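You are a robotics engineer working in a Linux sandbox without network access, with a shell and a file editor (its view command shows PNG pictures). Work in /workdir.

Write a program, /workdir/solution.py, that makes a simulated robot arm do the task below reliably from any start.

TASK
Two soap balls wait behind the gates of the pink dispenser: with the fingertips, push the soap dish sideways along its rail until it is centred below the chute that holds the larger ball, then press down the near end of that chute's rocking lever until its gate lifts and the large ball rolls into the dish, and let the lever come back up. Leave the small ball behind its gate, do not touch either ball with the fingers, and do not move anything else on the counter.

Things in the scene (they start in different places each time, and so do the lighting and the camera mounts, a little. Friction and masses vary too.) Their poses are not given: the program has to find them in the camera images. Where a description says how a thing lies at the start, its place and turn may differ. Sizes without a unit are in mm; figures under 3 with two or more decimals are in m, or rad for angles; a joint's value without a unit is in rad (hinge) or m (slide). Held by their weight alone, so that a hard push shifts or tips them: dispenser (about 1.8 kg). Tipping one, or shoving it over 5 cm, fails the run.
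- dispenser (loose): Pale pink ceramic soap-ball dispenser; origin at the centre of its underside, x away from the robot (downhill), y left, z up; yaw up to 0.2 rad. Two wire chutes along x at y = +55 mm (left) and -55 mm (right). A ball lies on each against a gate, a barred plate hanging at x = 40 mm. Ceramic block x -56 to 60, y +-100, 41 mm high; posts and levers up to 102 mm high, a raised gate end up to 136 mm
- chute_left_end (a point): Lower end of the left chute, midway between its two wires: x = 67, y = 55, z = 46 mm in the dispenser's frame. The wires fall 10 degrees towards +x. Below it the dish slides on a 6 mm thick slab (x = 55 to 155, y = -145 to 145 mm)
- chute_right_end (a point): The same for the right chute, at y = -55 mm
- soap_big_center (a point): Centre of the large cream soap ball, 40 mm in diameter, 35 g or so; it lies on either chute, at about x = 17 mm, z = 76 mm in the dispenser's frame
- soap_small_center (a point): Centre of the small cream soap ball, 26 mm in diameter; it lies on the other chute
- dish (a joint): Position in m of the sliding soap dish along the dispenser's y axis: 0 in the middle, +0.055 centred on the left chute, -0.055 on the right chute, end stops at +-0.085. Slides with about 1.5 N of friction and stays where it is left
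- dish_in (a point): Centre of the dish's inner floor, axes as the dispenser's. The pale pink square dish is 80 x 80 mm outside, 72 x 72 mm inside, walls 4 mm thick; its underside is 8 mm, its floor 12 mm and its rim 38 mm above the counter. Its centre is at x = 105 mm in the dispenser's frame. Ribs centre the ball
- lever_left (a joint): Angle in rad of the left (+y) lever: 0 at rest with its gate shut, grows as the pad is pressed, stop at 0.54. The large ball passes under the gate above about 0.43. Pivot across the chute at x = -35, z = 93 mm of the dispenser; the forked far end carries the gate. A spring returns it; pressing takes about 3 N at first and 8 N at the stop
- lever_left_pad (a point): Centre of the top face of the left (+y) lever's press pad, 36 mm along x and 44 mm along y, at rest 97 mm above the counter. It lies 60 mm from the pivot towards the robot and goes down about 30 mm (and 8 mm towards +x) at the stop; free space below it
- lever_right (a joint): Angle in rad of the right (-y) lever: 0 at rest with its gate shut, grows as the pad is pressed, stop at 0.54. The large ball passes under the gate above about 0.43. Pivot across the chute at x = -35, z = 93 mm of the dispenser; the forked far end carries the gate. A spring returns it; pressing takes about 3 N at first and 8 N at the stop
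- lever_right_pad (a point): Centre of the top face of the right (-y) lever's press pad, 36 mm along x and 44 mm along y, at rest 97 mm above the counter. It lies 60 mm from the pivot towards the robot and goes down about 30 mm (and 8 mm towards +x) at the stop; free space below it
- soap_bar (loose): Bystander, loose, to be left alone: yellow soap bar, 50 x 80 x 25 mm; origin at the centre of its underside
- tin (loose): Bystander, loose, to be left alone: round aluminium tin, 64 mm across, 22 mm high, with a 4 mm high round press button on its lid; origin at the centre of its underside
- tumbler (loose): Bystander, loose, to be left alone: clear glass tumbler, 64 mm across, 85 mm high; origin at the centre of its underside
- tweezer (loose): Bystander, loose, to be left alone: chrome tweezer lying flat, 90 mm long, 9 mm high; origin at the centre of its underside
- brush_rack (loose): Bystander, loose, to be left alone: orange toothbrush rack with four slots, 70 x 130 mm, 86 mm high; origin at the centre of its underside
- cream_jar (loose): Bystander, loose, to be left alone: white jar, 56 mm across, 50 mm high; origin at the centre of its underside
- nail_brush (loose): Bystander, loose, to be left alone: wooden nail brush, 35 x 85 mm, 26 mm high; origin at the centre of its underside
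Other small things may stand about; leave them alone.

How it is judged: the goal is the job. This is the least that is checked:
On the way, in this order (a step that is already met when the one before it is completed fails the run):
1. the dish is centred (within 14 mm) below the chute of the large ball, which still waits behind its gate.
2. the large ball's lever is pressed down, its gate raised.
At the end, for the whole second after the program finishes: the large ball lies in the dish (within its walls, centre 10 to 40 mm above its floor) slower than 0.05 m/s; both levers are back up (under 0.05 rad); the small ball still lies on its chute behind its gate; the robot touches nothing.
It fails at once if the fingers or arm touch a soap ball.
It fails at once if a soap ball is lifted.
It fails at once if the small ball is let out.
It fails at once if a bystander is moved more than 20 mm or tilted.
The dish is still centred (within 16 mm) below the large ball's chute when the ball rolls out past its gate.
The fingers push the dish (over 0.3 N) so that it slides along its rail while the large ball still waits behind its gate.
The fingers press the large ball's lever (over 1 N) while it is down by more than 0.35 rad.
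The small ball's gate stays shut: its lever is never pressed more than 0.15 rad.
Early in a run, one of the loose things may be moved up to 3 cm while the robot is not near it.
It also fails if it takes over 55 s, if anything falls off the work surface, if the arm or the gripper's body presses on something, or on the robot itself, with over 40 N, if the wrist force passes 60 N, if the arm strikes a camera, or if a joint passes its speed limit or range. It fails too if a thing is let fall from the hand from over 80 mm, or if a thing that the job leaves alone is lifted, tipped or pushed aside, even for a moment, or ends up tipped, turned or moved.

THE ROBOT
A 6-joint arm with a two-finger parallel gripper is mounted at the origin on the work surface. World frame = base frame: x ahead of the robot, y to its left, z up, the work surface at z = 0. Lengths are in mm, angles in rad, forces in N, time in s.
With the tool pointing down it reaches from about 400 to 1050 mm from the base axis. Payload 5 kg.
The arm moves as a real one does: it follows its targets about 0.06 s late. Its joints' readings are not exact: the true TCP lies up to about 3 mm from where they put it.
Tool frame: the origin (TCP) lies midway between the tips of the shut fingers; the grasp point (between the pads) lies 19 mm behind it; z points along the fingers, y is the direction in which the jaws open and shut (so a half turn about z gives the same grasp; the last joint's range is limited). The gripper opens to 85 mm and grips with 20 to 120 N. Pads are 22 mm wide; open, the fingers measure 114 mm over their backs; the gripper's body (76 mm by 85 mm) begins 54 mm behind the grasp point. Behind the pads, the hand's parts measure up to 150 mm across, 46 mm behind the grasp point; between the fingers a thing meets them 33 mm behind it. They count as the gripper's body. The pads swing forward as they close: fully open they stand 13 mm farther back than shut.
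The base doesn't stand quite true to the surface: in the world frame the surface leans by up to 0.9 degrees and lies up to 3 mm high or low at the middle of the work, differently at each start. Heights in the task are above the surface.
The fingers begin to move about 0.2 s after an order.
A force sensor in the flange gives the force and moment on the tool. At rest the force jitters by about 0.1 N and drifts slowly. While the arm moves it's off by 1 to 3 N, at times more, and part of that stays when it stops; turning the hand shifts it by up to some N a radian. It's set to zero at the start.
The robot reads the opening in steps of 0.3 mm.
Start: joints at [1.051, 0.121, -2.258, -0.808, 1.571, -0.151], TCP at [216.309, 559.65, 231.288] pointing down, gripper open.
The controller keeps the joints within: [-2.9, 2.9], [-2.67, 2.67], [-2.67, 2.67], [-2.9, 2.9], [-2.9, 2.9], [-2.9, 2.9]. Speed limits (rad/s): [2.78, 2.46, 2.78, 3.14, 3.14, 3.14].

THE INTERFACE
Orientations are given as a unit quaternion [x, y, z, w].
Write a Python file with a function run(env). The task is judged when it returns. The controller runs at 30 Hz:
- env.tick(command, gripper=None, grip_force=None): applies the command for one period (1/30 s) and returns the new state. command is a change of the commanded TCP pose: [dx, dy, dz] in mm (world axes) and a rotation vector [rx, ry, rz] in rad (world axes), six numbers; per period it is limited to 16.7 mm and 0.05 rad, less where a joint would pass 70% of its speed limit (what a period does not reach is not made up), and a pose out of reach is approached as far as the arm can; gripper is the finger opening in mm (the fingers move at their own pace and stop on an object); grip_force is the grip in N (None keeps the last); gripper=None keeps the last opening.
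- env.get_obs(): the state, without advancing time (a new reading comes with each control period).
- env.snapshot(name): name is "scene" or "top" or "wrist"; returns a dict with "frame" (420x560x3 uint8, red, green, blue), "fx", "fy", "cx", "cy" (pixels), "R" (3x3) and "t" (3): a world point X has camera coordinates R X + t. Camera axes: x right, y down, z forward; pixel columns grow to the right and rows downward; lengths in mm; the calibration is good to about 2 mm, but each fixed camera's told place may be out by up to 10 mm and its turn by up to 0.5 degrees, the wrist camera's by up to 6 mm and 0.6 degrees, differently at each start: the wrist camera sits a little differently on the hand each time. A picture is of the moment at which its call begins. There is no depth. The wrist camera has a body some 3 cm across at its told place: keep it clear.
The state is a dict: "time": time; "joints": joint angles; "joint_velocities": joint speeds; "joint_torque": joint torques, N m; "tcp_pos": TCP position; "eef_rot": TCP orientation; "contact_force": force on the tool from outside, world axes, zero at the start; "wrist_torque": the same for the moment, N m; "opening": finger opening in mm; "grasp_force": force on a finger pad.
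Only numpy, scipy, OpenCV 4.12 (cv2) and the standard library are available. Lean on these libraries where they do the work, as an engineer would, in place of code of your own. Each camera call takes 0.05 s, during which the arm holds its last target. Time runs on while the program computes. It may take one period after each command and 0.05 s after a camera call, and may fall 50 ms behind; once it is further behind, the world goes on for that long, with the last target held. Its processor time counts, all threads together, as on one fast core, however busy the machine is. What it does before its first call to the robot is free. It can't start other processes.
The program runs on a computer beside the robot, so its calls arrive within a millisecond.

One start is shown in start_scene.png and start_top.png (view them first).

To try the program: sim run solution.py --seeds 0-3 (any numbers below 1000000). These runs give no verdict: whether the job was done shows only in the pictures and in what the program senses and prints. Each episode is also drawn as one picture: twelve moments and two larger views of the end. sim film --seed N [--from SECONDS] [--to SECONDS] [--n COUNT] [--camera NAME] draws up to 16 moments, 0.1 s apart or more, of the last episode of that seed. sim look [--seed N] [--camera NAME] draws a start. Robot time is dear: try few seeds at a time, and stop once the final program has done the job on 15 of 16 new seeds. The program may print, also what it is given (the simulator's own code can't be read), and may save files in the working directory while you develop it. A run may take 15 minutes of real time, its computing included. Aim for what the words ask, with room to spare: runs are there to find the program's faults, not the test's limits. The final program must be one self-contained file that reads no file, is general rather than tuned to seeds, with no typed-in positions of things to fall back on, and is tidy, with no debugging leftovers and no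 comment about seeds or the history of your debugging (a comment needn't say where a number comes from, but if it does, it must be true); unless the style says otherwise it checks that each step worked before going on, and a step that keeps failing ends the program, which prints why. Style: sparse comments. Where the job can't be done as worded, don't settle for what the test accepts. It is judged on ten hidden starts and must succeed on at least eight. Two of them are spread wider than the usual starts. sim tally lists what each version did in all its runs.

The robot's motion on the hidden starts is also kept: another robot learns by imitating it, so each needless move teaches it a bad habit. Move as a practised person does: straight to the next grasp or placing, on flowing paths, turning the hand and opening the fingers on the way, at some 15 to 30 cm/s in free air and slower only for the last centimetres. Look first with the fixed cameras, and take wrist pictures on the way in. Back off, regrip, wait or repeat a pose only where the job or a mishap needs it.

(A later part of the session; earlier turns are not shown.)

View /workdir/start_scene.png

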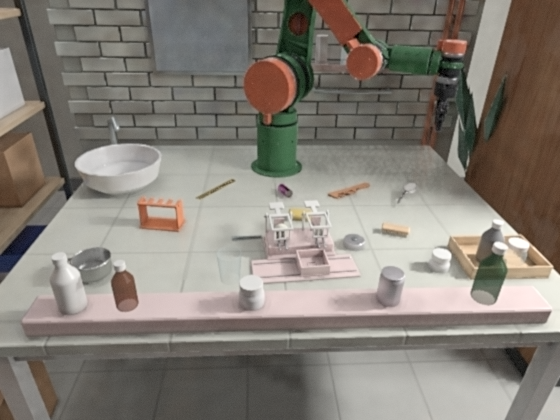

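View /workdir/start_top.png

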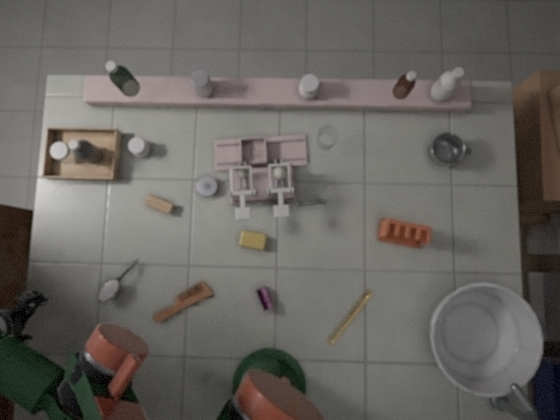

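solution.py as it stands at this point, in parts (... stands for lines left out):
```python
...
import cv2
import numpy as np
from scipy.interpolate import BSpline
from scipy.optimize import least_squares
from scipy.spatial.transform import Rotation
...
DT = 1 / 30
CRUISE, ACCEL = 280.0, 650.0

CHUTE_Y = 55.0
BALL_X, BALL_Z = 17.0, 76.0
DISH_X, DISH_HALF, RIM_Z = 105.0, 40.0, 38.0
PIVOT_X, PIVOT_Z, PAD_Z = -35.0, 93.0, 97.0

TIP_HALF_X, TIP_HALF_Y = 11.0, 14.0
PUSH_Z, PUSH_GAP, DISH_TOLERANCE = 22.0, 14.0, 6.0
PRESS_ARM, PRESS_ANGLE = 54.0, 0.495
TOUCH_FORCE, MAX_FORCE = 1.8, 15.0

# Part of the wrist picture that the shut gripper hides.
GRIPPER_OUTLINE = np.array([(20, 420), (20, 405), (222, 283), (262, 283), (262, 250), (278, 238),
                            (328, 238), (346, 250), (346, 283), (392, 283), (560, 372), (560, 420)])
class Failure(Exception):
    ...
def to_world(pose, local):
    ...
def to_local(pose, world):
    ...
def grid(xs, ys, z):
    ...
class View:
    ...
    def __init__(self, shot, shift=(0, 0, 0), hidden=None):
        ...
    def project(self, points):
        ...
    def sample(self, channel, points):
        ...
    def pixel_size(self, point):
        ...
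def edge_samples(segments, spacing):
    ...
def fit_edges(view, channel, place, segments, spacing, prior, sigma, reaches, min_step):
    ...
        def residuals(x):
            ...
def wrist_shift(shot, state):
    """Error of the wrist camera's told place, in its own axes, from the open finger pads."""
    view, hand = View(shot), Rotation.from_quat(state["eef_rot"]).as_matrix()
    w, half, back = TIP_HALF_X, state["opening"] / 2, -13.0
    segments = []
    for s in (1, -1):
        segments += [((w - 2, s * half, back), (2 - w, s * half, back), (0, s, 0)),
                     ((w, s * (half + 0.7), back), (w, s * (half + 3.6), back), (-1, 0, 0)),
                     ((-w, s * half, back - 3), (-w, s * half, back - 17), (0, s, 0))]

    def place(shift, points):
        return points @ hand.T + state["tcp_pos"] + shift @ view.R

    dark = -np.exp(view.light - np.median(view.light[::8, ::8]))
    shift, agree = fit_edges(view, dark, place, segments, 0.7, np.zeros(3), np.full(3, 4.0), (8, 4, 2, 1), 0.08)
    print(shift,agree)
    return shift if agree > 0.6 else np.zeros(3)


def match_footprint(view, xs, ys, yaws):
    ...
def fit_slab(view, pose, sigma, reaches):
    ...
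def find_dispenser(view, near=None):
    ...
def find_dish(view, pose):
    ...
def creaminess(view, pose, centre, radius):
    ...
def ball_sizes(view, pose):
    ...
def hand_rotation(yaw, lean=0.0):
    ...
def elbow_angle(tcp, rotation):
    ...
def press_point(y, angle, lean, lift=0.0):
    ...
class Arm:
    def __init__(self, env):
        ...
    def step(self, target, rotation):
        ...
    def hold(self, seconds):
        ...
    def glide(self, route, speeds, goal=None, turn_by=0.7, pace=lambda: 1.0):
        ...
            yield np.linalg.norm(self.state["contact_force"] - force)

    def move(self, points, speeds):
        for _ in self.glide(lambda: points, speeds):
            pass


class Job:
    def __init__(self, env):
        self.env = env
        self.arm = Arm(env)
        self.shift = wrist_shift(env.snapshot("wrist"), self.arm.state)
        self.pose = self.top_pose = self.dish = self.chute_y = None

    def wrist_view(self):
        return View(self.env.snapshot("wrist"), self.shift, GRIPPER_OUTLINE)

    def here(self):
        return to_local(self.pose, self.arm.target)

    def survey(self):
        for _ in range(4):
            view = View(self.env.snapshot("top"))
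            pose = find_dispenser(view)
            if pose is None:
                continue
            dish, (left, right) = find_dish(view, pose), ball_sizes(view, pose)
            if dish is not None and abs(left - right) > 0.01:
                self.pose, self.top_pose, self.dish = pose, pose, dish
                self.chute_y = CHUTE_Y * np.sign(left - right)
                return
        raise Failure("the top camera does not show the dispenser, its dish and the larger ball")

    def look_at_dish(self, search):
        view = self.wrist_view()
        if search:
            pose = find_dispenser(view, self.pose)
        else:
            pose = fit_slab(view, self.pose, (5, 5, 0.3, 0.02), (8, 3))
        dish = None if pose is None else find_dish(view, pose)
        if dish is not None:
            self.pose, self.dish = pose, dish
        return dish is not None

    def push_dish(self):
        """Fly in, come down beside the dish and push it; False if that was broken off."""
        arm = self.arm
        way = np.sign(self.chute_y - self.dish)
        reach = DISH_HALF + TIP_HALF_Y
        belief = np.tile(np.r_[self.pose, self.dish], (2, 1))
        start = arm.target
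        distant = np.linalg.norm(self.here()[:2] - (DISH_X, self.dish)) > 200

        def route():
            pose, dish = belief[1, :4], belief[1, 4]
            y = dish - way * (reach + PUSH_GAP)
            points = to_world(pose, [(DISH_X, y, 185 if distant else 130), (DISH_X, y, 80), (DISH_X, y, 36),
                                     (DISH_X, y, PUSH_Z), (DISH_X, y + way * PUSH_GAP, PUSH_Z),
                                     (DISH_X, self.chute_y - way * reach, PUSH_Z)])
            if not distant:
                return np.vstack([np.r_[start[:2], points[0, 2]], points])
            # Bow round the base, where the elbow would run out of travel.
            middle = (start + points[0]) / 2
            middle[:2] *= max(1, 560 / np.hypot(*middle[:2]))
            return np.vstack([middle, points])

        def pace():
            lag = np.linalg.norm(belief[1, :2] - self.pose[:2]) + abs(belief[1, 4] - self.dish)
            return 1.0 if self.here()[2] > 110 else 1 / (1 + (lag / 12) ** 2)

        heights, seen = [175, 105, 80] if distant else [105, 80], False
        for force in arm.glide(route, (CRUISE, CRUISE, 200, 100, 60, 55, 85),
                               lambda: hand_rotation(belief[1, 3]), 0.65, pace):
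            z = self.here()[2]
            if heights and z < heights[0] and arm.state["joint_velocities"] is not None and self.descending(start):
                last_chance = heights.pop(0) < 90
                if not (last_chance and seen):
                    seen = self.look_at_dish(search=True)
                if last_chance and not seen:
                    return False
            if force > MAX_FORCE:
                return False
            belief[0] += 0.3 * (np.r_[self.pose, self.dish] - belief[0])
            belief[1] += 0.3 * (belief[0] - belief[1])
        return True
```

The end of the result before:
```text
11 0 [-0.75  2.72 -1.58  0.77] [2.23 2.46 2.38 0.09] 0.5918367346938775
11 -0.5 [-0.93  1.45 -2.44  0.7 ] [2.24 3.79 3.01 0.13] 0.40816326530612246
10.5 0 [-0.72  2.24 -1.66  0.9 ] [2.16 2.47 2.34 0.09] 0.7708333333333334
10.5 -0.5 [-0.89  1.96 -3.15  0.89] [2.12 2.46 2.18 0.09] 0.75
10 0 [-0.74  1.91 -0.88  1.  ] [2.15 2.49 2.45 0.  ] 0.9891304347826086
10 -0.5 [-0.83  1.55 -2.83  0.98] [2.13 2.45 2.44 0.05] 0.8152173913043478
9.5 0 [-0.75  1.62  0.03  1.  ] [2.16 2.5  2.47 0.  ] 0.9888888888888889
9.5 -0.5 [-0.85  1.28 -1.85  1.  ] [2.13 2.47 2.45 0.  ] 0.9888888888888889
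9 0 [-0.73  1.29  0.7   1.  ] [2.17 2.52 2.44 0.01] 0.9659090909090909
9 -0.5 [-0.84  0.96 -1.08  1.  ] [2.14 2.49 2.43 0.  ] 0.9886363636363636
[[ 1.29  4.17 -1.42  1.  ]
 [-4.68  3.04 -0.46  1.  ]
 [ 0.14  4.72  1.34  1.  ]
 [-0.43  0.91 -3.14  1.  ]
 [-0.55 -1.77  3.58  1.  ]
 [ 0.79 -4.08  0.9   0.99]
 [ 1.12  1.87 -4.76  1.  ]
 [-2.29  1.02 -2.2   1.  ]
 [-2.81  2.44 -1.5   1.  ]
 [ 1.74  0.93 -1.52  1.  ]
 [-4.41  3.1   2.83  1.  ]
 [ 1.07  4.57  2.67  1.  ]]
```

```bash
cd /workdir; python3 - <<'E'
s=open('solution.py').read()
s=s.replace("    print(shift,agree)\n","").replace('w, half, back = TIP_HALF_X, state["opening"] / 2, -13.0','w, half, back = 9.6, state["opening"] / 2, -13.0')
i=s.index("class Job:")
s=s[:i]+'''class Job:
    def __init__(self, env):
        self.env = env
        self.arm = Arm(env)
        self.shift = wrist_shift(env.snapshot("wrist"), self.arm.state)
        self.pose = self.dish = self.chute_y = None

    def here(self):
        return to_local(self.pose, self.arm.target)

    def rise(self):
        x, y, z = self.here()
        self.arm.move(to_world(self.pose, [(x, y, max(z + 10, CLEAR_Z))]), [150])

    def survey(self):
        for _ in range(4):
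            view = View(self.env.snapshot("top"))
            pose = find_dispenser(view)
            if pose is None:
                continue
            left, right = ball_sizes(view, pose)
            dish = find_dish(view, pose)
            if dish is None:
                front = View(self.env.snapshot("scene"))
                front_pose = find_dispenser(front, pose)
                dish = None if front_pose is None else find_dish(front, front_pose)
            if dish is not None and abs(left - right) > 0.015:
                self.pose, self.dish, self.chute_y = pose, dish, CHUTE_Y * np.sign(left - right)
                return
        raise Failure("the fixed cameras do not show the dispenser, its dish and the larger ball")

    def look_at_dish(self, search):
        view = View(self.env.snapshot("wrist"), self.shift, GRIPPER_OUTLINE)
        if search:
            pose = find_dispenser(view, self.pose)
        else:
            pose = fit_slab(view, self.pose, (5, 5, 0.3, 0.02), (8, 3))
        dish = None if pose is None else find_dish(view, pose)
        if dish is not None:
            self.pose, self.dish = pose, dish
        return dish is not None

    def push_dish(self, way):
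        """Fly in, come down beside the dish and push it; False if that was broken off."""
        start, reach = self.arm.target, DISH_HALF + TIP_HALF_Y
        belief = np.tile(np.r_[self.pose, self.dish], (2, 1))

        def route():
            pose, y = belief[1, :4], belief[1, 4] - way * (reach + PUSH_GAP)
            points = to_world(pose, [(DISH_X, y, min(185, start[2])), (DISH_X, y, 80), (DISH_X, y, 36),
                                     (DISH_X, y, PUSH_Z), (DISH_X, y + way * PUSH_GAP, PUSH_Z),
                                     (DISH_X, self.chute_y - way * reach, PUSH_Z)])
            # Bow round the base, where the elbow would run out of travel.
            middle = (start + points[0]) / 2
            middle[:2] *= max(1, 560 / np.hypot(*middle[:2]))
            return np.vstack([middle, points])

        def pace():
            lag = np.linalg.norm(belief[1, :2] - self.pose[:2]) + abs(belief[1, 4] - self.dish)
            return 1.0 if self.here()[2] > 100 else 1 / (1 + (lag / 12) ** 2)

        looks, seen = [210, 100, 65], False
        for force in self.arm.glide(route, (CRUISE, CRUISE, 200, 100, 60, 60, 90),
                                    lambda: hand_rotation(belief[1, 3]), 0.65, pace):
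            if force > MAX_FORCE:
                return False
            if looks and np.linalg.norm(route()[4] - self.arm.target) < looks[0]:
                looks.pop(0)
                if looks or not seen:
                    seen = self.look_at_dish(search=True)
                if not (looks or seen):
                    return False
            belief[0] += 0.3 * (np.r_[self.pose, self.dish] - belief[0])
            belief[1] += 0.3 * (belief[0] - belief[1])
        return True

    def centre_dish(self):
        """Returns the direction of the last push, with the fingers still beside the dish."""
        for attempt in range(3):
            if attempt:
                self.rise()
                if not self.look_at_dish(search=True):
                    self.survey()
            way = np.sign(self.chute_y - self.dish)
            if not self.push_dish(way):
                continue
            for _ in range(3):
                self.arm.hold(0.1)
                if not self.look_at_dish(search=False):
                    continue
                short = way * (self.chute_y - self.dish)
                if abs(short) < DISH_TOLERANCE:
                    return way
                if not 0 < short < 25:
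                    break
                self.arm.move(to_world(self.pose, [self.here() + (0, way * short, 0)]), [50])
        raise Failure("the dish could not be centred below the large ball's chute")

    def needed_lean(self):
        """The least lean of the hand that keeps the elbow clear of its limit at the lever."""
        for lean in np.arange(0, 0.5, 0.02):
            points = [press_point(self.chute_y, 0, lean, lift) for lift in (-30, 0, 40)]
            if all(elbow_angle(p, hand_rotation(self.pose[3], lean)) < 2.61 for p in to_world(self.pose, points)):
                return lean
        raise Failure("the lever is too near the robot's base")

    def ball_in_dish(self):
        view = View(self.env.snapshot("top"))
        pose = find_dispenser(view, self.pose)
        if pose is None:
            return False
        slab = creaminess(view, pose, (DISH_X, -self.dish, 6), 20)
        spots = [(DISH_X + dx, self.dish + dy, 32) for dx in (-12, 0, 12) for dy in (-12, 0, 12)]
        gain = max(creaminess(view, pose, spot, 14) for spot in spots) - slab
        print("gain", gain)
        return gain > 0.06

    def press_lever(self, way):
        """Swing over to the pad and press it; returns how far above its expected height it was felt."""
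        arm, y, lean = self.arm, self.chute_y, self.lean
        x0, y0, z0 = self.here()
        felt, lift, history = None, 0.0, []

        def route():
            return to_world(self.pose, [
                (x0, y0 - 6 * way, z0 + 8), (x0, y0 - 6 * way, CLEAR_Z),
                press_point(y, 0, lean, CLEAR_Z - PAD_Z), press_point(y, 0, lean, 14 + lift),
                *(press_point(y, f * PRESS_ANGLE, lean, lift) for f in (0, 0.5, 1))])

        for force in arm.glide(route, (120, CRUISE, 200, 45, 40, 60, 50), lambda: hand_rotation(self.pose[3], lean)):
            if force > MAX_FORCE:
                raise Failure("the hand met too much resistance on its way down the lever")
            above = to_local(self.pose, arm.state["tcp_pos"]) - press_point(y, 0, lean)
            history.append(arm.state["contact_force"][2])
            if felt is None and abs(above[0]) < 10 and -9 < above[2] < 9:
                if history[-1] - np.median(history[-6:-2]) > TOUCH_FORCE:
                    felt = above[2]
                    print("felt", felt)
            if felt is not None:
                lift += 0.3 * (felt - lift)
        return lift

    def release_ball(self, way):
        arm, y = self.arm, self.chute_y
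        self.lean = lean = self.needed_lean()
        print("lean", lean)
        lift = self.press_lever(way)
        angle, arrived = PRESS_ANGLE, False
        for _ in range(8):
            arm.hold(0.1)
            arrived = self.ball_in_dish()
            if arrived:
                break
        arm.move(to_world(self.pose, [press_point(y, angle / 2, lean, lift), press_point(y, 0, lean, lift),
                                      press_point(y, 0, lean, lift + 40)]), (70, 70, 150))
        self.ball_in_dish()


def run(env):
    try:
        job = Job(env)
        job.survey()
        job.release_ball(job.centre_dish())
    except Failure as failure:
        print("Stopped:", failure)
'''
s=s.replace("PUSH_Z, PUSH_GAP, DISH_TOLERANCE = 22.0, 14.0, 6.0","CLEAR_Z, PUSH_Z, PUSH_GAP, DISH_TOLERANCE = 135.0, 22.0, 14.0, 6.0")
open('solution.py','w').write(s)
E
cat > wrap.txt <<'E'

import pickle,hashlib
_run=run
class Spy:
    def __init__(s,env): s.e=env;s.ticks=[];s.shots=[]
    def get_obs(s): return s.e.get_obs()
    def tick(s,c,**k):
        o=s.e.tick(c,**k);s.ticks.append((np.array(c),o));return o
    def snapshot(s,n):
        o=s.e.get_obs();d=s.e.snapshot(n);s.shots.append((n,d,o));return d
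_look=Job.look_at_dish;_sv=Job.survey;J=[]
def look(self,search):
    r=_look(self,search);print('look',round(self.arm.state['time'],2),r,self.pose.round(3),self.dish,'tcp',to_local(self.pose,self.arm.state['tcp_pos']).round(1));return r
def sv(self):
    J.append(self);_sv(self);print('survey',self.pose.round(3),self.dish,self.chute_y,self.shift.round(1))
Job.look_at_dish=look;Job.survey=sv
def run(env):
    np.set_printoptions(suppress=True)
    s=Spy(env)
    try:_run(s)
    finally:
        T=env.get_obs()['time']
        for n in('top','scene','wrist'):s.snapshot(n)
        h=hashlib.md5(s.shots[1][1]['t'].tobytes()).hexdigest()[:6]
        j=J[0];pickle.dump(dict(ticks=s.ticks,shots=s.shots,pose=j.pose,dish=j.dish,y=j.chute_y,shift=j.shift,lean=getattr(j,'lean',0)),open(f'/workdir/data/r_{h}.pkl','wb'))
        print(h,'T',round(T,2),'elbow',min(o['joints'][2] for _,o in s.ticks).round(3))
E
cat solution.py wrap.txt > dbg.py; sim run dbg.py --seeds 3;  sim run dbg.py --seeds 1
```

```text
seed 3: ran (10.93 s)
  peaks (forces smoothed over 0.04 s; joint_speed as a share of its limit): {'wrist_N': 10.0, 'joint_speed': 0.26}
  printed:
    survey [611.758 -78.008   0.008   0.032] 5.0 55.0 [-0.4  0.8 -3. ]
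    look 2.97 True [610.523 -69.256  -2.44    0.03 ] 2.0 tcp [ 41.3  47.6 194.5]
    look 3.72 True [610.787 -70.626  -2.028   0.033] 1.5 tcp [104.2 -66.1 130.4]
    look 5.5 True [610.569 -71.602  -2.425   0.034] 58.5 tcp [105.4   3.9  22.9]
    lean 0.0
    felt -2.800470825963359
    gain 0.13304563
    gain 0.12917684
    8a18bb T 9.48 elbow -2.55
seed 3 drawn, picture: /workdir/pics/film_15_3.png
1 run
seed 1: ran (9.98 s)
  peaks (forces smoothed over 0.04 s; joint_speed as a share of its limit): {'wrist_N': 9.6, 'joint_speed': 0.26}
  printed:
    survey [486.739 182.016   0.007   0.179] 3.5 55.0 [-4.7  3.  -0.4]
    look 2.02 True [493.492 172.322  -3.165   0.18 ] 1.0 tcp [ 40.4  57.1 198.7]
    look 2.73 True [493.812 171.697  -3.097   0.178] 1.5 tcp [105.1 -67.8 132.1]
    look 4.55 True [494.24  170.85   -3.983   0.183] 56.5 tcp [105.1   3.   23.5]
    lean 0.16
    felt 3.3430073226775647
    gain 0.11713465
    gain 0.111806564
    a19525 T 8.53 elbow -2.628
seed 1 drawn, picture: /workdir/pics/film_16_1.png
1 run
```

View /workdir/pics/film_16_1.png

```bash
cd /workdir; cat > tr.py <<'E'
import sys,pickle
from solution import *
np.set_printoptions(precision=1,suppress=True,linewidth=160)
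d=pickle.load(open(f'data/r_{sys.argv[1]}.pkl','rb'));t0=float(sys.argv[2]);pr=None
for c,o in d['ticks']:
    p=to_local(d['pose'],o['tcp_pos']);F=to_local(d['pose'],o['contact_force']+d['pose'][:3])
    if pr and o['time']>t0:print('%.2f'%o['time'],p,'v%4.0f cmd%4.0f'%(np.linalg.norm(o['tcp_pos']-pr['tcp_pos'])/(o['time']-pr['time']),np.linalg.norm(c[:3])*30),F)
    pr=o
E
python3 tr.py a19525 0; echo; python3 tr.py 8a18bb 7.2
```

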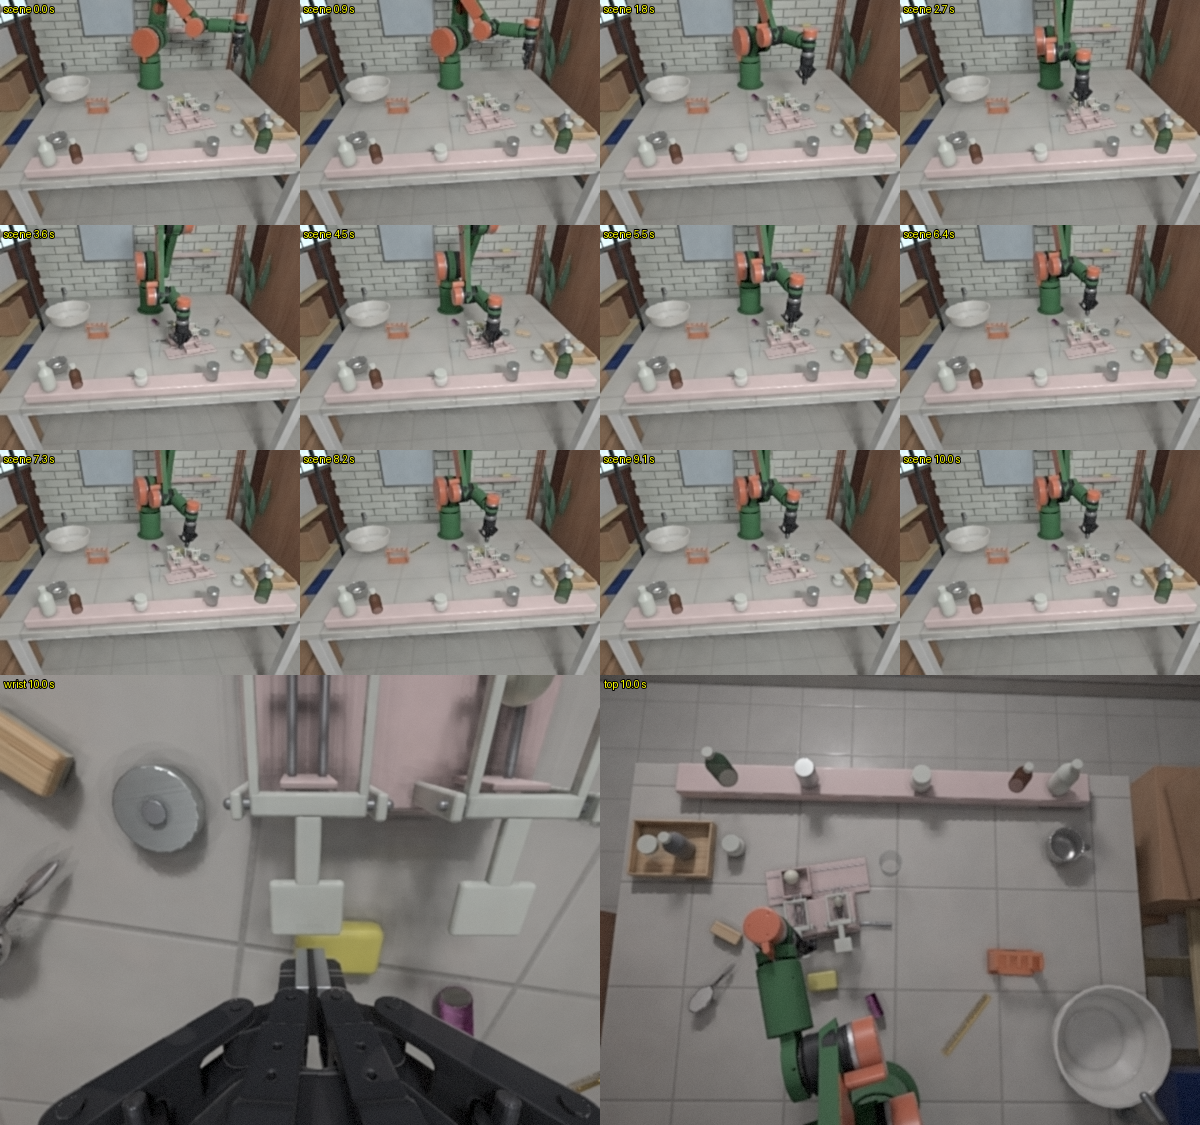

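```text
0.22 [-202.3  432.5  235.1] v  12 cmd  61 [-0.4  0.6  0. ]
0.25 [-201.4  431.8  235.3] v  35 cmd  61 [-0.2  0.8 -0.5]
0.28 [-200.1  430.4  235.3] v  55 cmd  61 [0.2 0.6 0.3]
0.32 [-198.7  428.7  235.2] v  66 cmd  61 [-0.   0.7  0.8]
0.35 [-197.3  426.7  235. ] v  75 cmd  92 [-0.3  0.6  0.5]
0.38 [-195.7  424.3  234.7] v  85 cmd 148 [-1.2  0.4 -0.3]
0.42 [-193.7  421.4  234.2] v 108 cmd 149 [-0.8  1.5  0.4]
0.45 [-191.1  417.7  233.9] v 136 cmd 192 [-1.2  1.2  0.4]
0.48 [-187.8  413.3  233.4] v 167 cmd 201 [-0.3  1.7  0.4]
0.52 [-184.   408.   232.8] v 196 cmd 227 [-1.5  1.8  0.8]
0.55 [-179.8  402.   232.1] v 220 cmd 251 [-0.2  2.   0.9]
0.58 [-175.1  395.5  231.5] v 242 cmd 266 [-0.3  2.3  0.5]
0.62 [-170.   388.3  230.8] v 262 cmd 277 [-1.7  1.4 -0.4]
0.65 [-164.8  380.9  230.1] v 276 cmd 280 [-0.7  0.5 -1.2]
0.68 [-159.2  373.1  229.5] v 287 cmd 280 [-0.9  0.7 -1.1]
0.72 [-153.6  365.2  228.8] v 290 cmd 280 [-0.5 -0.2 -1.5]
0.75 [-148.   357.3  228.1] v 292 cmd 280 [-0.5  0.5 -2.1]
0.78 [-142.5  349.5  227.5] v 288 cmd 280 [-1.1 -0.1 -0.9]
0.82 [-137.   341.8  226.8] v 285 cmd 280 [-1.4  0.5 -0.7]
0.85 [-131.5  334.1  226.2] v 284 cmd 280 [-2.2 -0.6 -0.5]
0.88 [-126.   326.5  225.6] v 282 cmd 280 [-2.  -0.1 -0.1]
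0.92 [-120.7  318.9  224.8] v 280 cmd 280 [-2.5  0.1 -0.6]
0.95 [-115.3  311.3  224.1] v 280 cmd 280 [-1.6 -0.3 -0. ]
0.98 [-110.   303.7  223.4] v 279 cmd 280 [-1.6 -0.7 -0. ]
1.02 [-104.7  296.   222.6] v 281 cmd 280 [-2.1 -1.1  0.7]
1.05 [-99.4 288.4 221.8] v 280 cmd 280 [-3.4 -0.4  1. ]
1.08 [-94.1 280.7 221.1] v 280 cmd 280 [-3.5  0.   0.6]
1.12 [-89.  273.  220.3] v 279 cmd 280 [-3.4 -0.5 -0.6]
1.15 [-83.7 265.3 219.7] v 280 cmd 280 [-4.1 -0.8 -1.7]
1.18 [-78.4 257.6 219.1] v 280 cmd 280 [-4.2 -0.3 -0.6]
1.22 [-73.2 249.9 218.6] v 279 cmd 280 [-3.1 -0.1 -0.2]
1.25 [-68.  242.2 218.1] v 280 cmd 280 [-3.2 -0.3  0.3]
1.28 [-62.8 234.5 217.6] v 281 cmd 280 [-2.9  0.2  0.6]
1.32 [-57.6 226.7 217. ] v 280 cmd 280 [-3.6 -0.6  1.3]
1.35 [-52.5 219.  216.2] v 279 cmd 280 [-3.8 -0.3  0.5]
1.38 [-47.4 211.2 215.6] v 281 cmd 280 [-2.6  0.3  0.7]
1.42 [-42.4 203.4 214.7] v 279 cmd 280 [-3.  -0.3  0.1]
1.45 [-37.6 195.4 213.7] v 279 cmd 280 [-2.4  0.6 -0.4]
1.48 [-33.  187.5 212.6] v 279 cmd 280 [-3.6  0.2  0.7]
1.52 [-28.5 179.5 211.4] v 278 cmd 280 [-4.4 -0.8  0.4]
1.55 [-23.9 171.4 210.2] v 280 cmd 280 [-4.6  0.6  0. ]
1.58 [-19.3 163.5 209.2] v 277 cmd 280 [-4.9  1.1 -1.2]
1.62 [-14.5 155.6 208.4] v 279 cmd 280 [-5.5  1.9 -1.2]
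1.65 [ -9.8 147.6 207.6] v 279 cmd 280 [-5.4  1.7 -0.5]
1.68 [ -4.9 139.7 206.9] v 280 cmd 280 [-5.5  0.3 -0.1]
1.72 [ -0.1 131.7 206.2] v 279 cmd 280 [-5.9 -0.  -0.4]
1.75 [  4.7 123.7 205.5] v 281 cmd 280 [-5.6  0.7 -0.6]
1.78 [  9.3 115.7 204.9] v 280 cmd 280 [-6.   1.   0.6]
1.82 [ 14.  107.6 204.1] v 278 cmd 280 [-5.   1.2  0.7]
1.85 [ 18.5  99.5 203.4] v 279 cmd 280 [-4.7  0.8  2.3]
1.88 [ 22.9  91.4 202.6] v 280 cmd 280 [-6.   1.4  1.4]
1.92 [ 27.3  83.2 201.8] v 278 cmd 280 [-5.4  0.6  0.8]
1.95 [ 31.6  75.  201.1] v 280 cmd 280 [-4.3  1.  -0.7]
1.98 [ 35.9  66.8 200.3] v 279 cmd 280 [-6.2  0.6  0.4]
2.02 [ 40.1  58.5 199.5] v 279 cmd 280 [-6.2  0.7 -0.5]
2.10 [ 48.5  42.2 197.3] v 222 cmd 311 [-5.3  0.  -0. ]
2.13 [ 50.6  38.4 196.3] v 132 cmd 325 [-7.5  3.6 -0.4]
2.17 [ 53.4  33.1 195.6] v 184 cmd 328 [-6.2  3.2 -0.8]
2.20 [ 57.4  25.6 194.8] v 254 cmd 326 [-5.7  2.7 -0.9]
2.23 [ 62.2  16.7 193.8] v 306 cmd 321 [-4.4  1.4 -0.2]
2.27 [ 67.3   7.  192.2] v 332 cmd 314 [-5.1  0.5  1.4]
2.30 [ 72.4  -2.9 190.1] v 341 cmd 307 [-4.6  0.6  0.8]
2.33 [ 77.4 -12.6 187.4] v 339 cmd 300 [-5.6  0.   1. ]
2.37 [ 82.1 -21.9 184.2] v 326 cmd 288 [-4.9  0.4  0.9]
2.40 [ 86.5 -30.7 180.5] v 314 cmd 262 [-5.4 -0.9  1.7]
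2.43 [ 90.4 -38.6 176.4] v 295 cmd 237 [-6.4 -1.3  0.3]
2.47 [ 93.9 -45.7 171.8] v 272 cmd 211 [-5.4 -1.1  0.3]
2.50 [ 96.7 -51.7 167.1] v 246 cmd 189 [-4.7 -0.   0.3]
2.53 [ 99.  -56.6 162.1] v 221 cmd 172 [-5.6  0.5  0.4]
2.57 [100.8 -60.4 157.1] v 197 cmd 160 [-5.3 -0.1 -0.7]
2.60 [102.  -63.3 152. ] v 178 cmd 153 [-5.8  0.3  0.2]
2.63 [102.9 -65.3 147.2] v 162 cmd 151 [-5.5 -0.1  0.5]
2.67 [103.6 -66.6 142.4] v 150 cmd 156 [-5.6 -0.   1. ]
2.70 [104.  -67.3 137.6] v 144 cmd 175 [-6.  -0.5  0.7]
2.73 [104.4 -67.4 133. ] v 141 cmd 196 [-6.2  0.2  0.8]
2.82 [104.1 -67.1 120.5] v 149 cmd 217 [-6.5  0.1  0.3]
2.85 [103.4 -66.8 116.1] v 136 cmd 221 [-6.   0.3 -0.7]
2.88 [104.  -66.6 112.6] v 107 cmd 214 [-6.6  1.   0.6]
2.92 [105.1 -66.7 108.8] v 118 cmd 206 [-6.3  0.2  1.3]
2.95 [105.9 -66.7 103.8] v 154 cmd 198 [-6.7  0.3  2. ]
2.98 [105.9 -66.7  97.1] v 201 cmd 191 [-6.3  0.5  1. ]
3.02 [105.3 -66.6  89.3] v 233 cmd 182 [-5.5  0.2  0.2]
3.05 [104.3 -66.5  81.1] v 248 cmd 173 [-6.2 -0.7 -0.8]
3.08 [103.4 -66.4  73.2] v 240 cmd 163 [-6.2  0.3 -1.3]
3.12 [102.6 -66.3  65.8] v 221 cmd 153 [-5.1 -0.1 -0.3]
3.15 [102.1 -66.2  59.2] v 200 cmd 142 [-5.6  0.5 -0. ]
3.18 [101.6 -66.2  53.3] v 177 cmd 131 [-6.   0.4 -0.7]
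3.22 [101.4 -66.2  48.2] v 153 cmd 122 [-5.3  0.7 -0.9]
3.25 [101.4 -66.1  43.8] v 133 cmd 112 [-5.2  1.  -1.2]
3.28 [101.4 -66.2  39.9] v 115 cmd 104 [-5.5  0.8 -0.6]
3.32 [101.6 -66.2  36.6] v  99 cmd  96 [-6.1  0.6 -0.5]
3.35 [101.8 -66.2  33.7] v  89 cmd  88 [-6.7 -0.1 -0.4]
3.38 [102.1 -66.2  31.1] v  78 cmd  80 [-6.1 -0.2 -0.3]
3.42 [102.5 -66.3  28.8] v  70 cmd  70 [-5.1  0.5  0.4]
3.45 [102.9 -66.2  26.8] v  62 cmd  59 [-5.9  0.4  0.4]
3.48 [103.3 -65.7  25. ] v  57 cmd  58 [-5.3  0.  -0.3]
3.52 [103.5 -64.7  23.4] v  56 cmd  61 [-6.4  0.1 -0.2]
3.55 [103.5 -63.1  22.3] v  58 cmd  60 [-5.6  0.3 -0.8]
3.58 [103.6 -61.   21.7] v  65 cmd  61 [-6.1  0.  -1.3]
3.62 [103.7 -58.7  21.6] v  71 cmd  62 [-5.6 -0.1 -1.1]
3.65 [103.8 -56.2  22.1] v  75 cmd  63 [-6.1  0.3 -1.2]
3.68 [104.2 -53.7  22.8] v  79 cmd  64 [-6.1  0.4 -1.1]
3.72 [104.5 -51.4  23.6] v  76 cmd  65 [-6.2 -0.1 -0.3]
3.75 [104.9 -49.   24.5] v  76 cmd  66 [-5.4 -1.  -1.5]
3.78 [105.2 -46.7  25.1] v  72 cmd  67 [-6.1 -1.  -1.3]
3.82 [105.4 -44.5  25.5] v  69 cmd  69 [-6.  -1.4 -1.8]
3.85 [105.5 -42.2  25.6] v  67 cmd  70 [-6.6 -1.2 -1.6]
3.88 [105.6 -39.9  25.7] v  69 cmd  71 [-7.3 -1.6 -0.9]
3.92 [105.7 -37.7  25.7] v  68 cmd  72 [-8.1 -1.  -0.5]
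3.95 [105.8 -35.3  25.6] v  70 cmd  74 [-7.9 -1.6  0.3]
3.98 [105.8 -33.   25.5] v  71 cmd  75 [-6.7 -1.1  1.6]
4.02 [105.8 -30.5  25.3] v  74 cmd  76 [-6.  -1.2  1.6]
4.05 [105.8 -28.   25.1] v  76 cmd  78 [-5.3 -1.   2. ]
4.08 [105.7 -25.5  24.8] v  77 cmd  79 [-5.3 -1.5  1.7]
4.12 [105.5 -22.8  24.5] v  79 cmd  81 [-4.8 -1.9  2.2]
4.15 [105.4 -20.2  24.2] v  80 cmd  82 [-4.9 -1.8  2. ]
4.18 [105.3 -17.5  24. ] v  82 cmd  84 [-5.2 -1.8  1.7]
4.22 [105.2 -14.6  23.8] v  85 cmd  86 [-5.1 -2.   1.6]
4.25 [105.1 -11.8  23.6] v  84 cmd  87 [-5.2 -2.1  1.4]
4.28 [105.   -8.9  23.5] v  87 cmd  89 [-4.9 -1.3  1.4]
4.32 [105.   -6.   23.5] v  87 cmd  77 [-4.4 -1.8  1.4]
4.35 [105.   -3.1  23.5] v  87 cmd  53 [-4.8 -1.1  1.9]
4.38 [105.   -0.6  23.5] v  76 cmd  27 [-4.9 -0.3  1.5]
4.42 [105.1   1.3  23.5] v  57 cmd  27 [-5.1 -1.   0.8]
4.45 [105.1   2.5  23.5] v  37 cmd   2 [-5.5 -0.8  0.5]
4.48 [105.1   3.1  23.5] v  17 cmd   0 [-5.1 -0.8  0.6]
4.52 [105.1   3.1  23.5] v   1 cmd   0 [-5.1 -0.7  0.4]
4.55 [105.1   3.   23.5] v   5 cmd   0 [-5.6  0.2 -0. ]
4.63 [105.1   2.3  23.5] v   8 cmd  12 [-5.4  0.3  0. ]
4.67 [105.1   2.   23.4] v  10 cmd  32 [-5.8  0.2  0. ]
4.70 [104.8   1.6  23.2] v  16 cmd  54 [-5.9  0.2 -0.3]
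4.73 [104.5   1.   23.1] v  21 cmd  76 [-5.5  0.6 -0.1]
4.77 [103.9   0.2  23.5] v  32 cmd  97 [-5.6  0.8 -0.7]
4.80 [103.1  -0.6  24.7] v  48 cmd 119 [-5.5  0.7 -0.7]
4.83 [102.5  -1.6  27. ] v  76 cmd 134 [-5.8  0.5 -1. ]
4.87 [102.1  -2.4  30.5] v 109 cmd 140 [-5.6  0.5 -1.2]
4.90 [102.   -3.   35.1] v 139 cmd 147 [-6.1  0.6 -1. ]
4.93 [102.2  -3.6  40.6] v 167 cmd 154 [-6.3  0.3 -0.7]
4.97 [102.6  -4.   46.7] v 184 cmd 161 [-6.4 -0.7 -0.2]
5.00 [103.1  -4.2  53.2] v 196 cmd 169 [-6.7 -0.1  0.4]
5.03 [103.6  -4.4  59.8] v 197 cmd 178 [-5.9  0.   0.8]
5.07 [103.7  -4.6  66.3] v 194 cmd 187 [-6.1  0.1  0.2]
5.10 [103.4  -4.6  72.6] v 190 cmd 189 [-5.3  1.  -0.3]
5.13 [103.1  -4.6  78.8] v 189 cmd 173 [-5.   0.4  0. ]
5.17 [102.9  -4.6  85.3] v 194 cmd 162 [-5.8  0.2  0.1]
5.20 [102.8  -4.7  91.8] v 196 cmd 157 [-5.5  0.6  0.2]
5.23 [102.5  -4.6  98.2] v 192 cmd 156 [-4.4  1.5 -0. ]
5.27 [101.7  -4.3 104.1] v 178 cmd 160 [-4.9  0.4 -0.7]
5.30 [100.4  -3.8 109.6] v 169 cmd 168 [-5.2 -0.3  1. ]
5.33 [ 98.1  -3.  114.3] v 160 cmd 181 [-5.2 -0.1  0.6]
5.37 [ 94.8  -2.  118.4] v 162 cmd 199 [-4.6 -0.   0.7]
5.40 [ 90.3  -0.6 121.9] v 176 cmd 220 [-4.8 -0.5  0.1]
5.43 [ 84.7   1.  125. ] v 197 cmd 241 [-4.  -0.2 -0.5]
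5.47 [ 78.    2.9 127.6] v 223 cmd 253 [-4.5  0.2  0.5]
5.50 [ 70.3   5.  129.9] v 247 cmd 253 [-4.8 -0.5  0.6]
5.53 [ 62.1   7.2 132.1] v 264 cmd 252 [-4.1  0.2  1.1]
5.57 [ 53.5   9.6 133.9] v 272 cmd 252 [-2.8  0.6  1.4]
5.60 [ 44.9  12.  135.5] v 272 cmd 250 [-5.1  1.3 -0.1]
5.63 [ 36.5  14.4 136.8] v 267 cmd 248 [-4.3  1.2  0.8]
5.67 [ 28.3  16.8 137.8] v 259 cmd 246 [-5.  -0.3  0.3]
5.70 [ 20.2  19.2 138.5] v 252 cmd 243 [-5.8  0.1 -0.1]
5.73 [ 12.4  21.6 138.9] v 246 cmd 241 [-5.3  1.7  0.6]
5.77 [  4.8  23.9 139.1] v 239 cmd 237 [-5.1  0.9  0.3]
5.80 [ -2.8  26.1 139. ] v 238 cmd 234 [-4.6  0.4  0.2]
5.83 [-10.4  28.4 138.8] v 237 cmd 230 [-4.8  0.4  0.7]
5.87 [-17.9  30.6 138.4] v 234 cmd 226 [-4.4  0.5  0.7]
5.90 [-25.5  32.7 137.9] v 238 cmd 222 [-5.6  1.1  0.1]
5.93 [-32.9  34.8 137.4] v 231 cmd 218 [-4.9  0.3 -0. ]
5.97 [-40.1  36.9 137. ] v 224 cmd 214 [-6.3  0.4 -0.2]
6.00 [-47.   38.9 136.8] v 216 cmd 208 [-6.2 -0.5  0.9]
6.03 [-53.7  40.9 136.5] v 212 cmd 203 [-5.2 -0.4  1.6]
6.07 [-60.3  42.9 136.2] v 205 cmd 197 [-4.6 -0.4  1.6]
6.10 [-66.8  44.8 135.8] v 204 cmd 190 [-5.3  0.9  0.6]
6.13 [-73.1  46.6 135.3] v 198 cmd 173 [-4.5  0.9  0.3]
6.17 [-79.   48.3 134.6] v 187 cmd 151 [-5.1  0.1  0.6]
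6.20 [-84.5  49.9 134. ] v 171 cmd 130 [-5.9  1.5  0.9]
6.23 [-89.3  51.3 133.2] v 151 cmd 108 [-5.8  1.5  0.5]
6.27 [-93.1  52.5 132.5] v 124 cmd  86 [-6.   0.7  1. ]
6.30 [-96.1  53.6 131.6] v  97 cmd  64 [-5.6  0.6  0.2]
6.33 [-98.   54.4 130.6] v  70 cmd  46 [-6.2  0.9  0.2]
6.37 [-99.1  54.9 129.5] v  48 cmd  49 [-6.1  0.6  0.2]
6.40 [-99.2  55.1 128.2] v  41 cmd  70 [-5.8  1.   1.2]
6.43 [-98.6  55.2 126.5] v  53 cmd  88 [-4.4  1.   1.5]
6.47 [-97.9  55.3 124.2] v  72 cmd  78 [-4.8  0.3  0.9]
6.50 [-97.5  55.3 121.3] v  89 cmd  67 [-4.7 -0.1  0.9]
6.53 [-97.5  55.3 117.8] v 104 cmd  58 [-4.7  0.7  0.8]
6.57 [-97.9  55.3 114. ] v 114 cmd  52 [-5.1  0.9  0.6]
6.60 [-98.7  55.2 110.4] v 110 cmd  48 [-4.9  0.6 -0.3]
6.63 [-99.4  55.1 107.3] v  96 cmd  44 [-4.6  0.3  0.1]
6.67 [-100.1   55.1  104.9] v  76 cmd  43 [-5.5  0.2  0.5]
6.70 [-100.4   55.   103.2] v  53 cmd  42 [-6.  -0.3  0.3]
6.73 [-100.5   55.1  102.1] v  32 cmd  42 [-6.7 -0.2  3.9]
6.77 [-100.3   55.1  101.5] v  20 cmd  12 [-8.8 -0.2  4.1]
6.80 [-100.2   55.1  101. ] v  14 cmd  21 [-9.   0.2  3.4]
6.83 [-100.2   55.1  100.7] v  10 cmd  28 [-9.1  0.2  3.4]
6.87 [-100.    55.1  100.6] v   6 cmd  34 [-8.7  0.3  3.6]
6.90 [-99.4  55.2 100.8] v  18 cmd  38 [-9.   0.   3.5]
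6.93 [-98.6  55.2 100.9] v  25 cmd  42 [-9.2  0.3  4.1]
6.97 [-97.7  55.3 100.7] v  27 cmd  45 [-9.2  0.3  5.2]
7.00 [-97.1  55.4 100. ] v  28 cmd  48 [-9.5 -0.1  5.1]
7.03 [-96.9  55.5  98.7] v  41 cmd  51 [-9.4  0.5  5. ]
7.07 [-96.9  55.5  96.8] v  56 cmd  53 [-7.9  0.2  5.3]
7.10 [-97.1  55.4  94.5] v  69 cmd  54 [-2.6  1.3  6. ]
7.13 [-97.5  55.4  91.9] v  78 cmd  54 [-1.1  1.5  7. ]
7.17 [-97.9  55.4  89.3] v  81 cmd  54 [-1.   1.5  6.4]
7.20 [-98.2  55.3  86.6] v  81 cmd  54 [-1.2  1.   6.9]
7.23 [-98.4  55.3  84.1] v  75 cmd  54 [-0.9  0.5  7. ]
7.27 [-98.3  55.2  81.8] v  68 cmd  53 [-1.   0.3  7.9]
7.30 [-98.   55.2  79.8] v  61 cmd  52 [-1.2  0.3  8. ]
7.33 [-97.5  55.2  78. ] v  56 cmd  43 [-1.5  0.7  9.2]
7.37 [-97.   55.2  76.3] v  53 cmd  19 [-1.9  0.5  9.8]
7.40 [-96.8  55.2  74.8] v  48 cmd   7 [-1.3  0.5  9.6]
7.43 [-96.9  55.2  73.5] v  40 cmd   0 [-1.4  1.   9.7]
7.47 [-97.3  55.1  72.6] v  30 cmd   0 [-1.8  0.7  9.4]
7.50 [-97.5  55.1  72.3] v  10 cmd   0 [-2.7  1.1  9.1]
7.58 [-96.9  55.1  73.3] v  14 cmd  11 [-10.2   1.7   5.9]
7.62 [-96.7  55.2  73.9] v  20 cmd  33 [-10.2   1.8   5.3]
7.65 [-96.6  55.2  74.6] v  19 cmd  54 [-8.9  1.3  5.8]
7.68 [-97.   55.2  75.3] v  24 cmd  69 [-6.   1.6  6.8]
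7.72 [-97.6  55.1  76.4] v  38 cmd  70 [-1.7  2.6  8. ]
7.75 [-98.3  55.   78. ] v  55 cmd  70 [-2.3  1.6  7.6]
7.78 [-99.   55.   80.3] v  71 cmd  70 [-4.1  2.2  6.3]
7.82 [-99.5  55.   83. ] v  83 cmd  70 [-8.9  3.2  5.5]
7.85 [-99.9  55.   86. ] v  89 cmd  70 [-10.9   3.2   3.6]
7.88 [-100.2   55.    89. ] v  92 cmd  70 [-9.4  1.8  3.6]
7.92 [-100.3   55.    92. ] v  89 cmd  70 [-10.9   1.5   4.1]
7.95 [-100.3   55.    94.9] v  87 cmd  72 [-8.6  1.5  4.2]
7.98 [-100.2   55.    97.6] v  83 cmd  75 [-8.8  1.1  4.4]
8.02 [-100.4   54.9  100.1] v  73 cmd  79 [-5.1  1.9  3.8]
8.05 [-100.7   54.9  102.4] v  71 cmd  83 [-3.   1.5  2.1]
8.08 [-101.1   54.9  104.7] v  68 cmd  88 [-5.1  0.6  0.6]
8.12 [-101.6   54.8  106.9] v  69 cmd  93 [-5.1  0.6  0.3]
8.15 [-102.1   54.8  109.3] v  73 cmd  99 [-4.9  0.1  0.1]
8.18 [-102.4   54.7  112. ] v  83 cmd 105 [-5.   0.3 -0.3]
8.22 [-102.7   54.8  115. ] v  90 cmd 112 [-4.8  1.1 -1.1]
8.25 [-102.8   54.7  118.3] v 100 cmd 119 [-5.8  0.7 -0.1]
8.28 [-102.8   54.7  122. ] v 111 cmd 121 [-5.6  0.8  0.5]
8.32 [-102.8   54.7  125.9] v 117 cmd 102 [-5.7  0.3 -0.1]
8.35 [-102.5   54.8  130.2] v 129 cmd  81 [-6.   0.6 -0.1]
8.38 [-101.8   54.8  134.7] v 136 cmd  59 [-5.5  0.5  1.1]
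8.42 [-100.6   54.9  139. ] v 133 cmd  38 [-4.9  0.4  1.6]
8.45 [-99.4  55.  142.7] v 118 cmd  13 [-4.4  0.5  0.9]
8.48 [-98.2  55.2 145.5] v  90 cmd   3 [-4.6  0.7  1.1]

7.22 [-93.4  52.5 132.2] v 133 cmd  89 [-0.2 -2.1 -1. ]
7.25 [-96.6  53.4 131.2] v 105 cmd  67 [-0.2 -1.9 -0.4]
7.28 [-98.8  54.1 130.1] v  77 cmd  48 [-0.3 -2.3 -0.1]
7.32 [-100.    54.6  128.9] v  52 cmd  47 [-0.9 -1.8 -0.2]
7.35 [-100.2   54.8  127.4] v  45 cmd  68 [-0.6 -1.9 -0.1]
7.38 [-99.8  54.8 125.5] v  57 cmd  87 [-0.3 -1.9 -0.1]
7.42 [-99.1  54.7 123.2] v  72 cmd  80 [ 0.1 -1.8 -0.1]
7.45 [-98.3  54.5 120.4] v  89 cmd  68 [ 0.4 -1.8  0.7]
7.48 [-98.1  54.5 116.9] v 105 cmd  59 [ 1.  -2.   0.3]
7.52 [-98.4  54.6 113. ] v 119 cmd  53 [ 1.5 -2.  -1. ]
7.55 [-99.3  54.8 109. ] v 123 cmd  48 [ 0.9 -2.5 -1.3]
7.58 [-100.4   55.1  105.3] v 115 cmd  45 [ 0.2 -2.3 -1.3]
7.62 [-101.1   55.3  102.6] v  85 cmd  43 [ 0.  -1.9 -1.3]
7.65 [-101.3   55.4  100.8] v  54 cmd  42 [ 0.2 -2.3 -0.8]
7.68 [-101.3   55.4   99.7] v  32 cmd  42 [-0.1 -1.9 -0.4]
7.72 [-100.9   55.4   99.2] v  18 cmd  42 [ 0.1 -2.4 -0.4]
7.75 [-100.4   55.3   99. ] v  16 cmd  42 [ 0.2 -2.  -0.4]
7.78 [-99.9  55.2  98.9] v  16 cmd  43 [ 0.1 -2.3 -0.2]
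7.82 [-99.6  55.2  98.5] v  16 cmd  44 [ 0.3 -2.4  0.3]
7.85 [-99.3  55.2  97.9] v  20 cmd  45 [ 0.1 -2.5  0.3]
7.88 [-99.   55.1  97. ] v  28 cmd  46 [ 0.3 -2.3  0.6]
7.92 [-98.9  55.1  95.7] v  38 cmd  48 [ 0.  -2.2  0.4]
7.95 [-98.8  55.2  94.2] v  46 cmd  51 [-4.2 -1.7  4. ]
7.98 [-98.7  55.1  92.4] v  53 cmd  78 [-5.3 -2.   4.1]
8.02 [-98.5  55.1  90.5] v  59 cmd  71 [-4.9 -1.4  4.9]
8.05 [-98.3  55.1  88.2] v  68 cmd  67 [-4.1 -1.2  4.8]
8.08 [-98.   55.2  85.6] v  78 cmd  63 [-3.  -1.2  5.1]
8.12 [-97.9  55.2  82.8] v  87 cmd  61 [ 1.8 -2.7  6.3]
8.15 [-97.7  55.3  79.9] v  88 cmd  59 [ 4.4 -2.7  7. ]
8.18 [-97.4  55.4  77.1] v  83 cmd  57 [ 4.1 -3.3  7.4]
8.22 [-97.1  55.3  74.6] v  76 cmd  55 [ 3.4 -2.3  7.6]
8.25 [-96.7  55.4  72.3] v  70 cmd  54 [ 3.6 -1.8  8.3]
8.28 [-96.3  55.4  70.4] v  59 cmd  47 [ 3.5 -1.8  9.3]
8.32 [-95.8  55.4  68.7] v  52 cmd  22 [ 3.3 -2.6  9.5]
8.35 [-95.5  55.4  67.2] v  45 cmd   9 [ 3.9 -2.5  9.6]
8.38 [-95.4  55.5  66. ] v  38 cmd   0 [ 3.  -3.   9.9]
8.42 [-95.6  55.5  65.1] v  26 cmd   0 [ 2.8 -3.3  8.7]
8.45 [-95.7  55.6  64.9] v   7 cmd   0 [ 2.5 -2.9  9. ]
8.53 [-95.2  55.4  66. ] v  15 cmd  11 [-3.9 -0.7  5.5]
8.57 [-94.9  55.4  66.7] v  21 cmd  33 [-4.5 -0.5  4.8]
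8.60 [-94.8  55.3  67.3] v  19 cmd  54 [-3.1 -1.   5.6]
8.63 [-95.2  55.4  68. ] v  23 cmd  69 [-2.3 -2.2  5.3]
8.67 [-95.9  55.6  69. ] v  37 cmd  70 [ 2.  -4.8  7.1]
8.70 [-96.6  55.7  70.7] v  54 cmd  70 [ 1.9 -6.1  6.2]
8.73 [-97.3  55.9  72.9] v  71 cmd  70 [ 0.1 -4.7  4.6]
8.77 [-97.9  55.9  75.6] v  83 cmd  70 [-2.7 -3.4  3.8]
8.80 [-98.4  56.   78.5] v  88 cmd  70 [-4.4 -2.2  3.4]
8.83 [-98.8  56.1  81.5] v  90 cmd  70 [-4.7 -1.1  3.5]
8.87 [-99.1  56.1  84.5] v  91 cmd  70 [-4.9 -1.5  2.5]
8.90 [-99.3  56.   87.4] v  88 cmd  72 [-4.2 -1.4  2.3]
8.93 [-99.4  56.   90.3] v  87 cmd  75 [-3.1 -1.3  2.5]
8.97 [-99.2  55.9  93.2] v  87 cmd  79 [-1.8 -1.   1.7]
9.00 [-99.1  55.9  96. ] v  84 cmd  83 [ 0.9 -2.7 -0.8]
9.03 [-99.   55.8  98.7] v  80 cmd  88 [ 0.8 -1.4 -1. ]
9.07 [-98.9  55.7 101.4] v  82 cmd  93 [ 0.8 -1.5 -0.7]
9.10 [-99.   55.7 104.2] v  81 cmd  99 [ 1.2 -1.9 -0.7]
9.13 [-99.1  55.8 107. ] v  86 cmd 105 [ 0.5 -2.2 -1.4]
9.17 [-99.2  55.8 110.1] v  91 cmd 112 [ 0.8 -1.9 -0.2]
9.20 [-99.4  55.8 113.3] v  97 cmd 119 [ 0.3 -2.1 -0.8]
9.23 [-99.6  55.9 116.8] v 106 cmd 121 [ 0.5 -1.8 -1.2]
9.27 [-99.7  55.9 120.7] v 116 cmd 102 [-0.3 -1.9 -1.2]
9.30 [-99.7  55.9 124.8] v 124 cmd  81 [-0.1 -2.4  0. ]
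9.33 [-99.3  55.8 129.2] v 133 cmd  59 [-0.3 -2.9 -0.5]
9.37 [-98.6  55.6 133.5] v 129 cmd  38 [-0.3 -1.9 -0. ]
9.40 [-97.9  55.5 137.2] v 114 cmd  13 [ 0.  -2.3  0.8]
9.43 [-97.1  55.2 139.9] v  84 cmd   3 [-0.4 -1.9  1. ]
```

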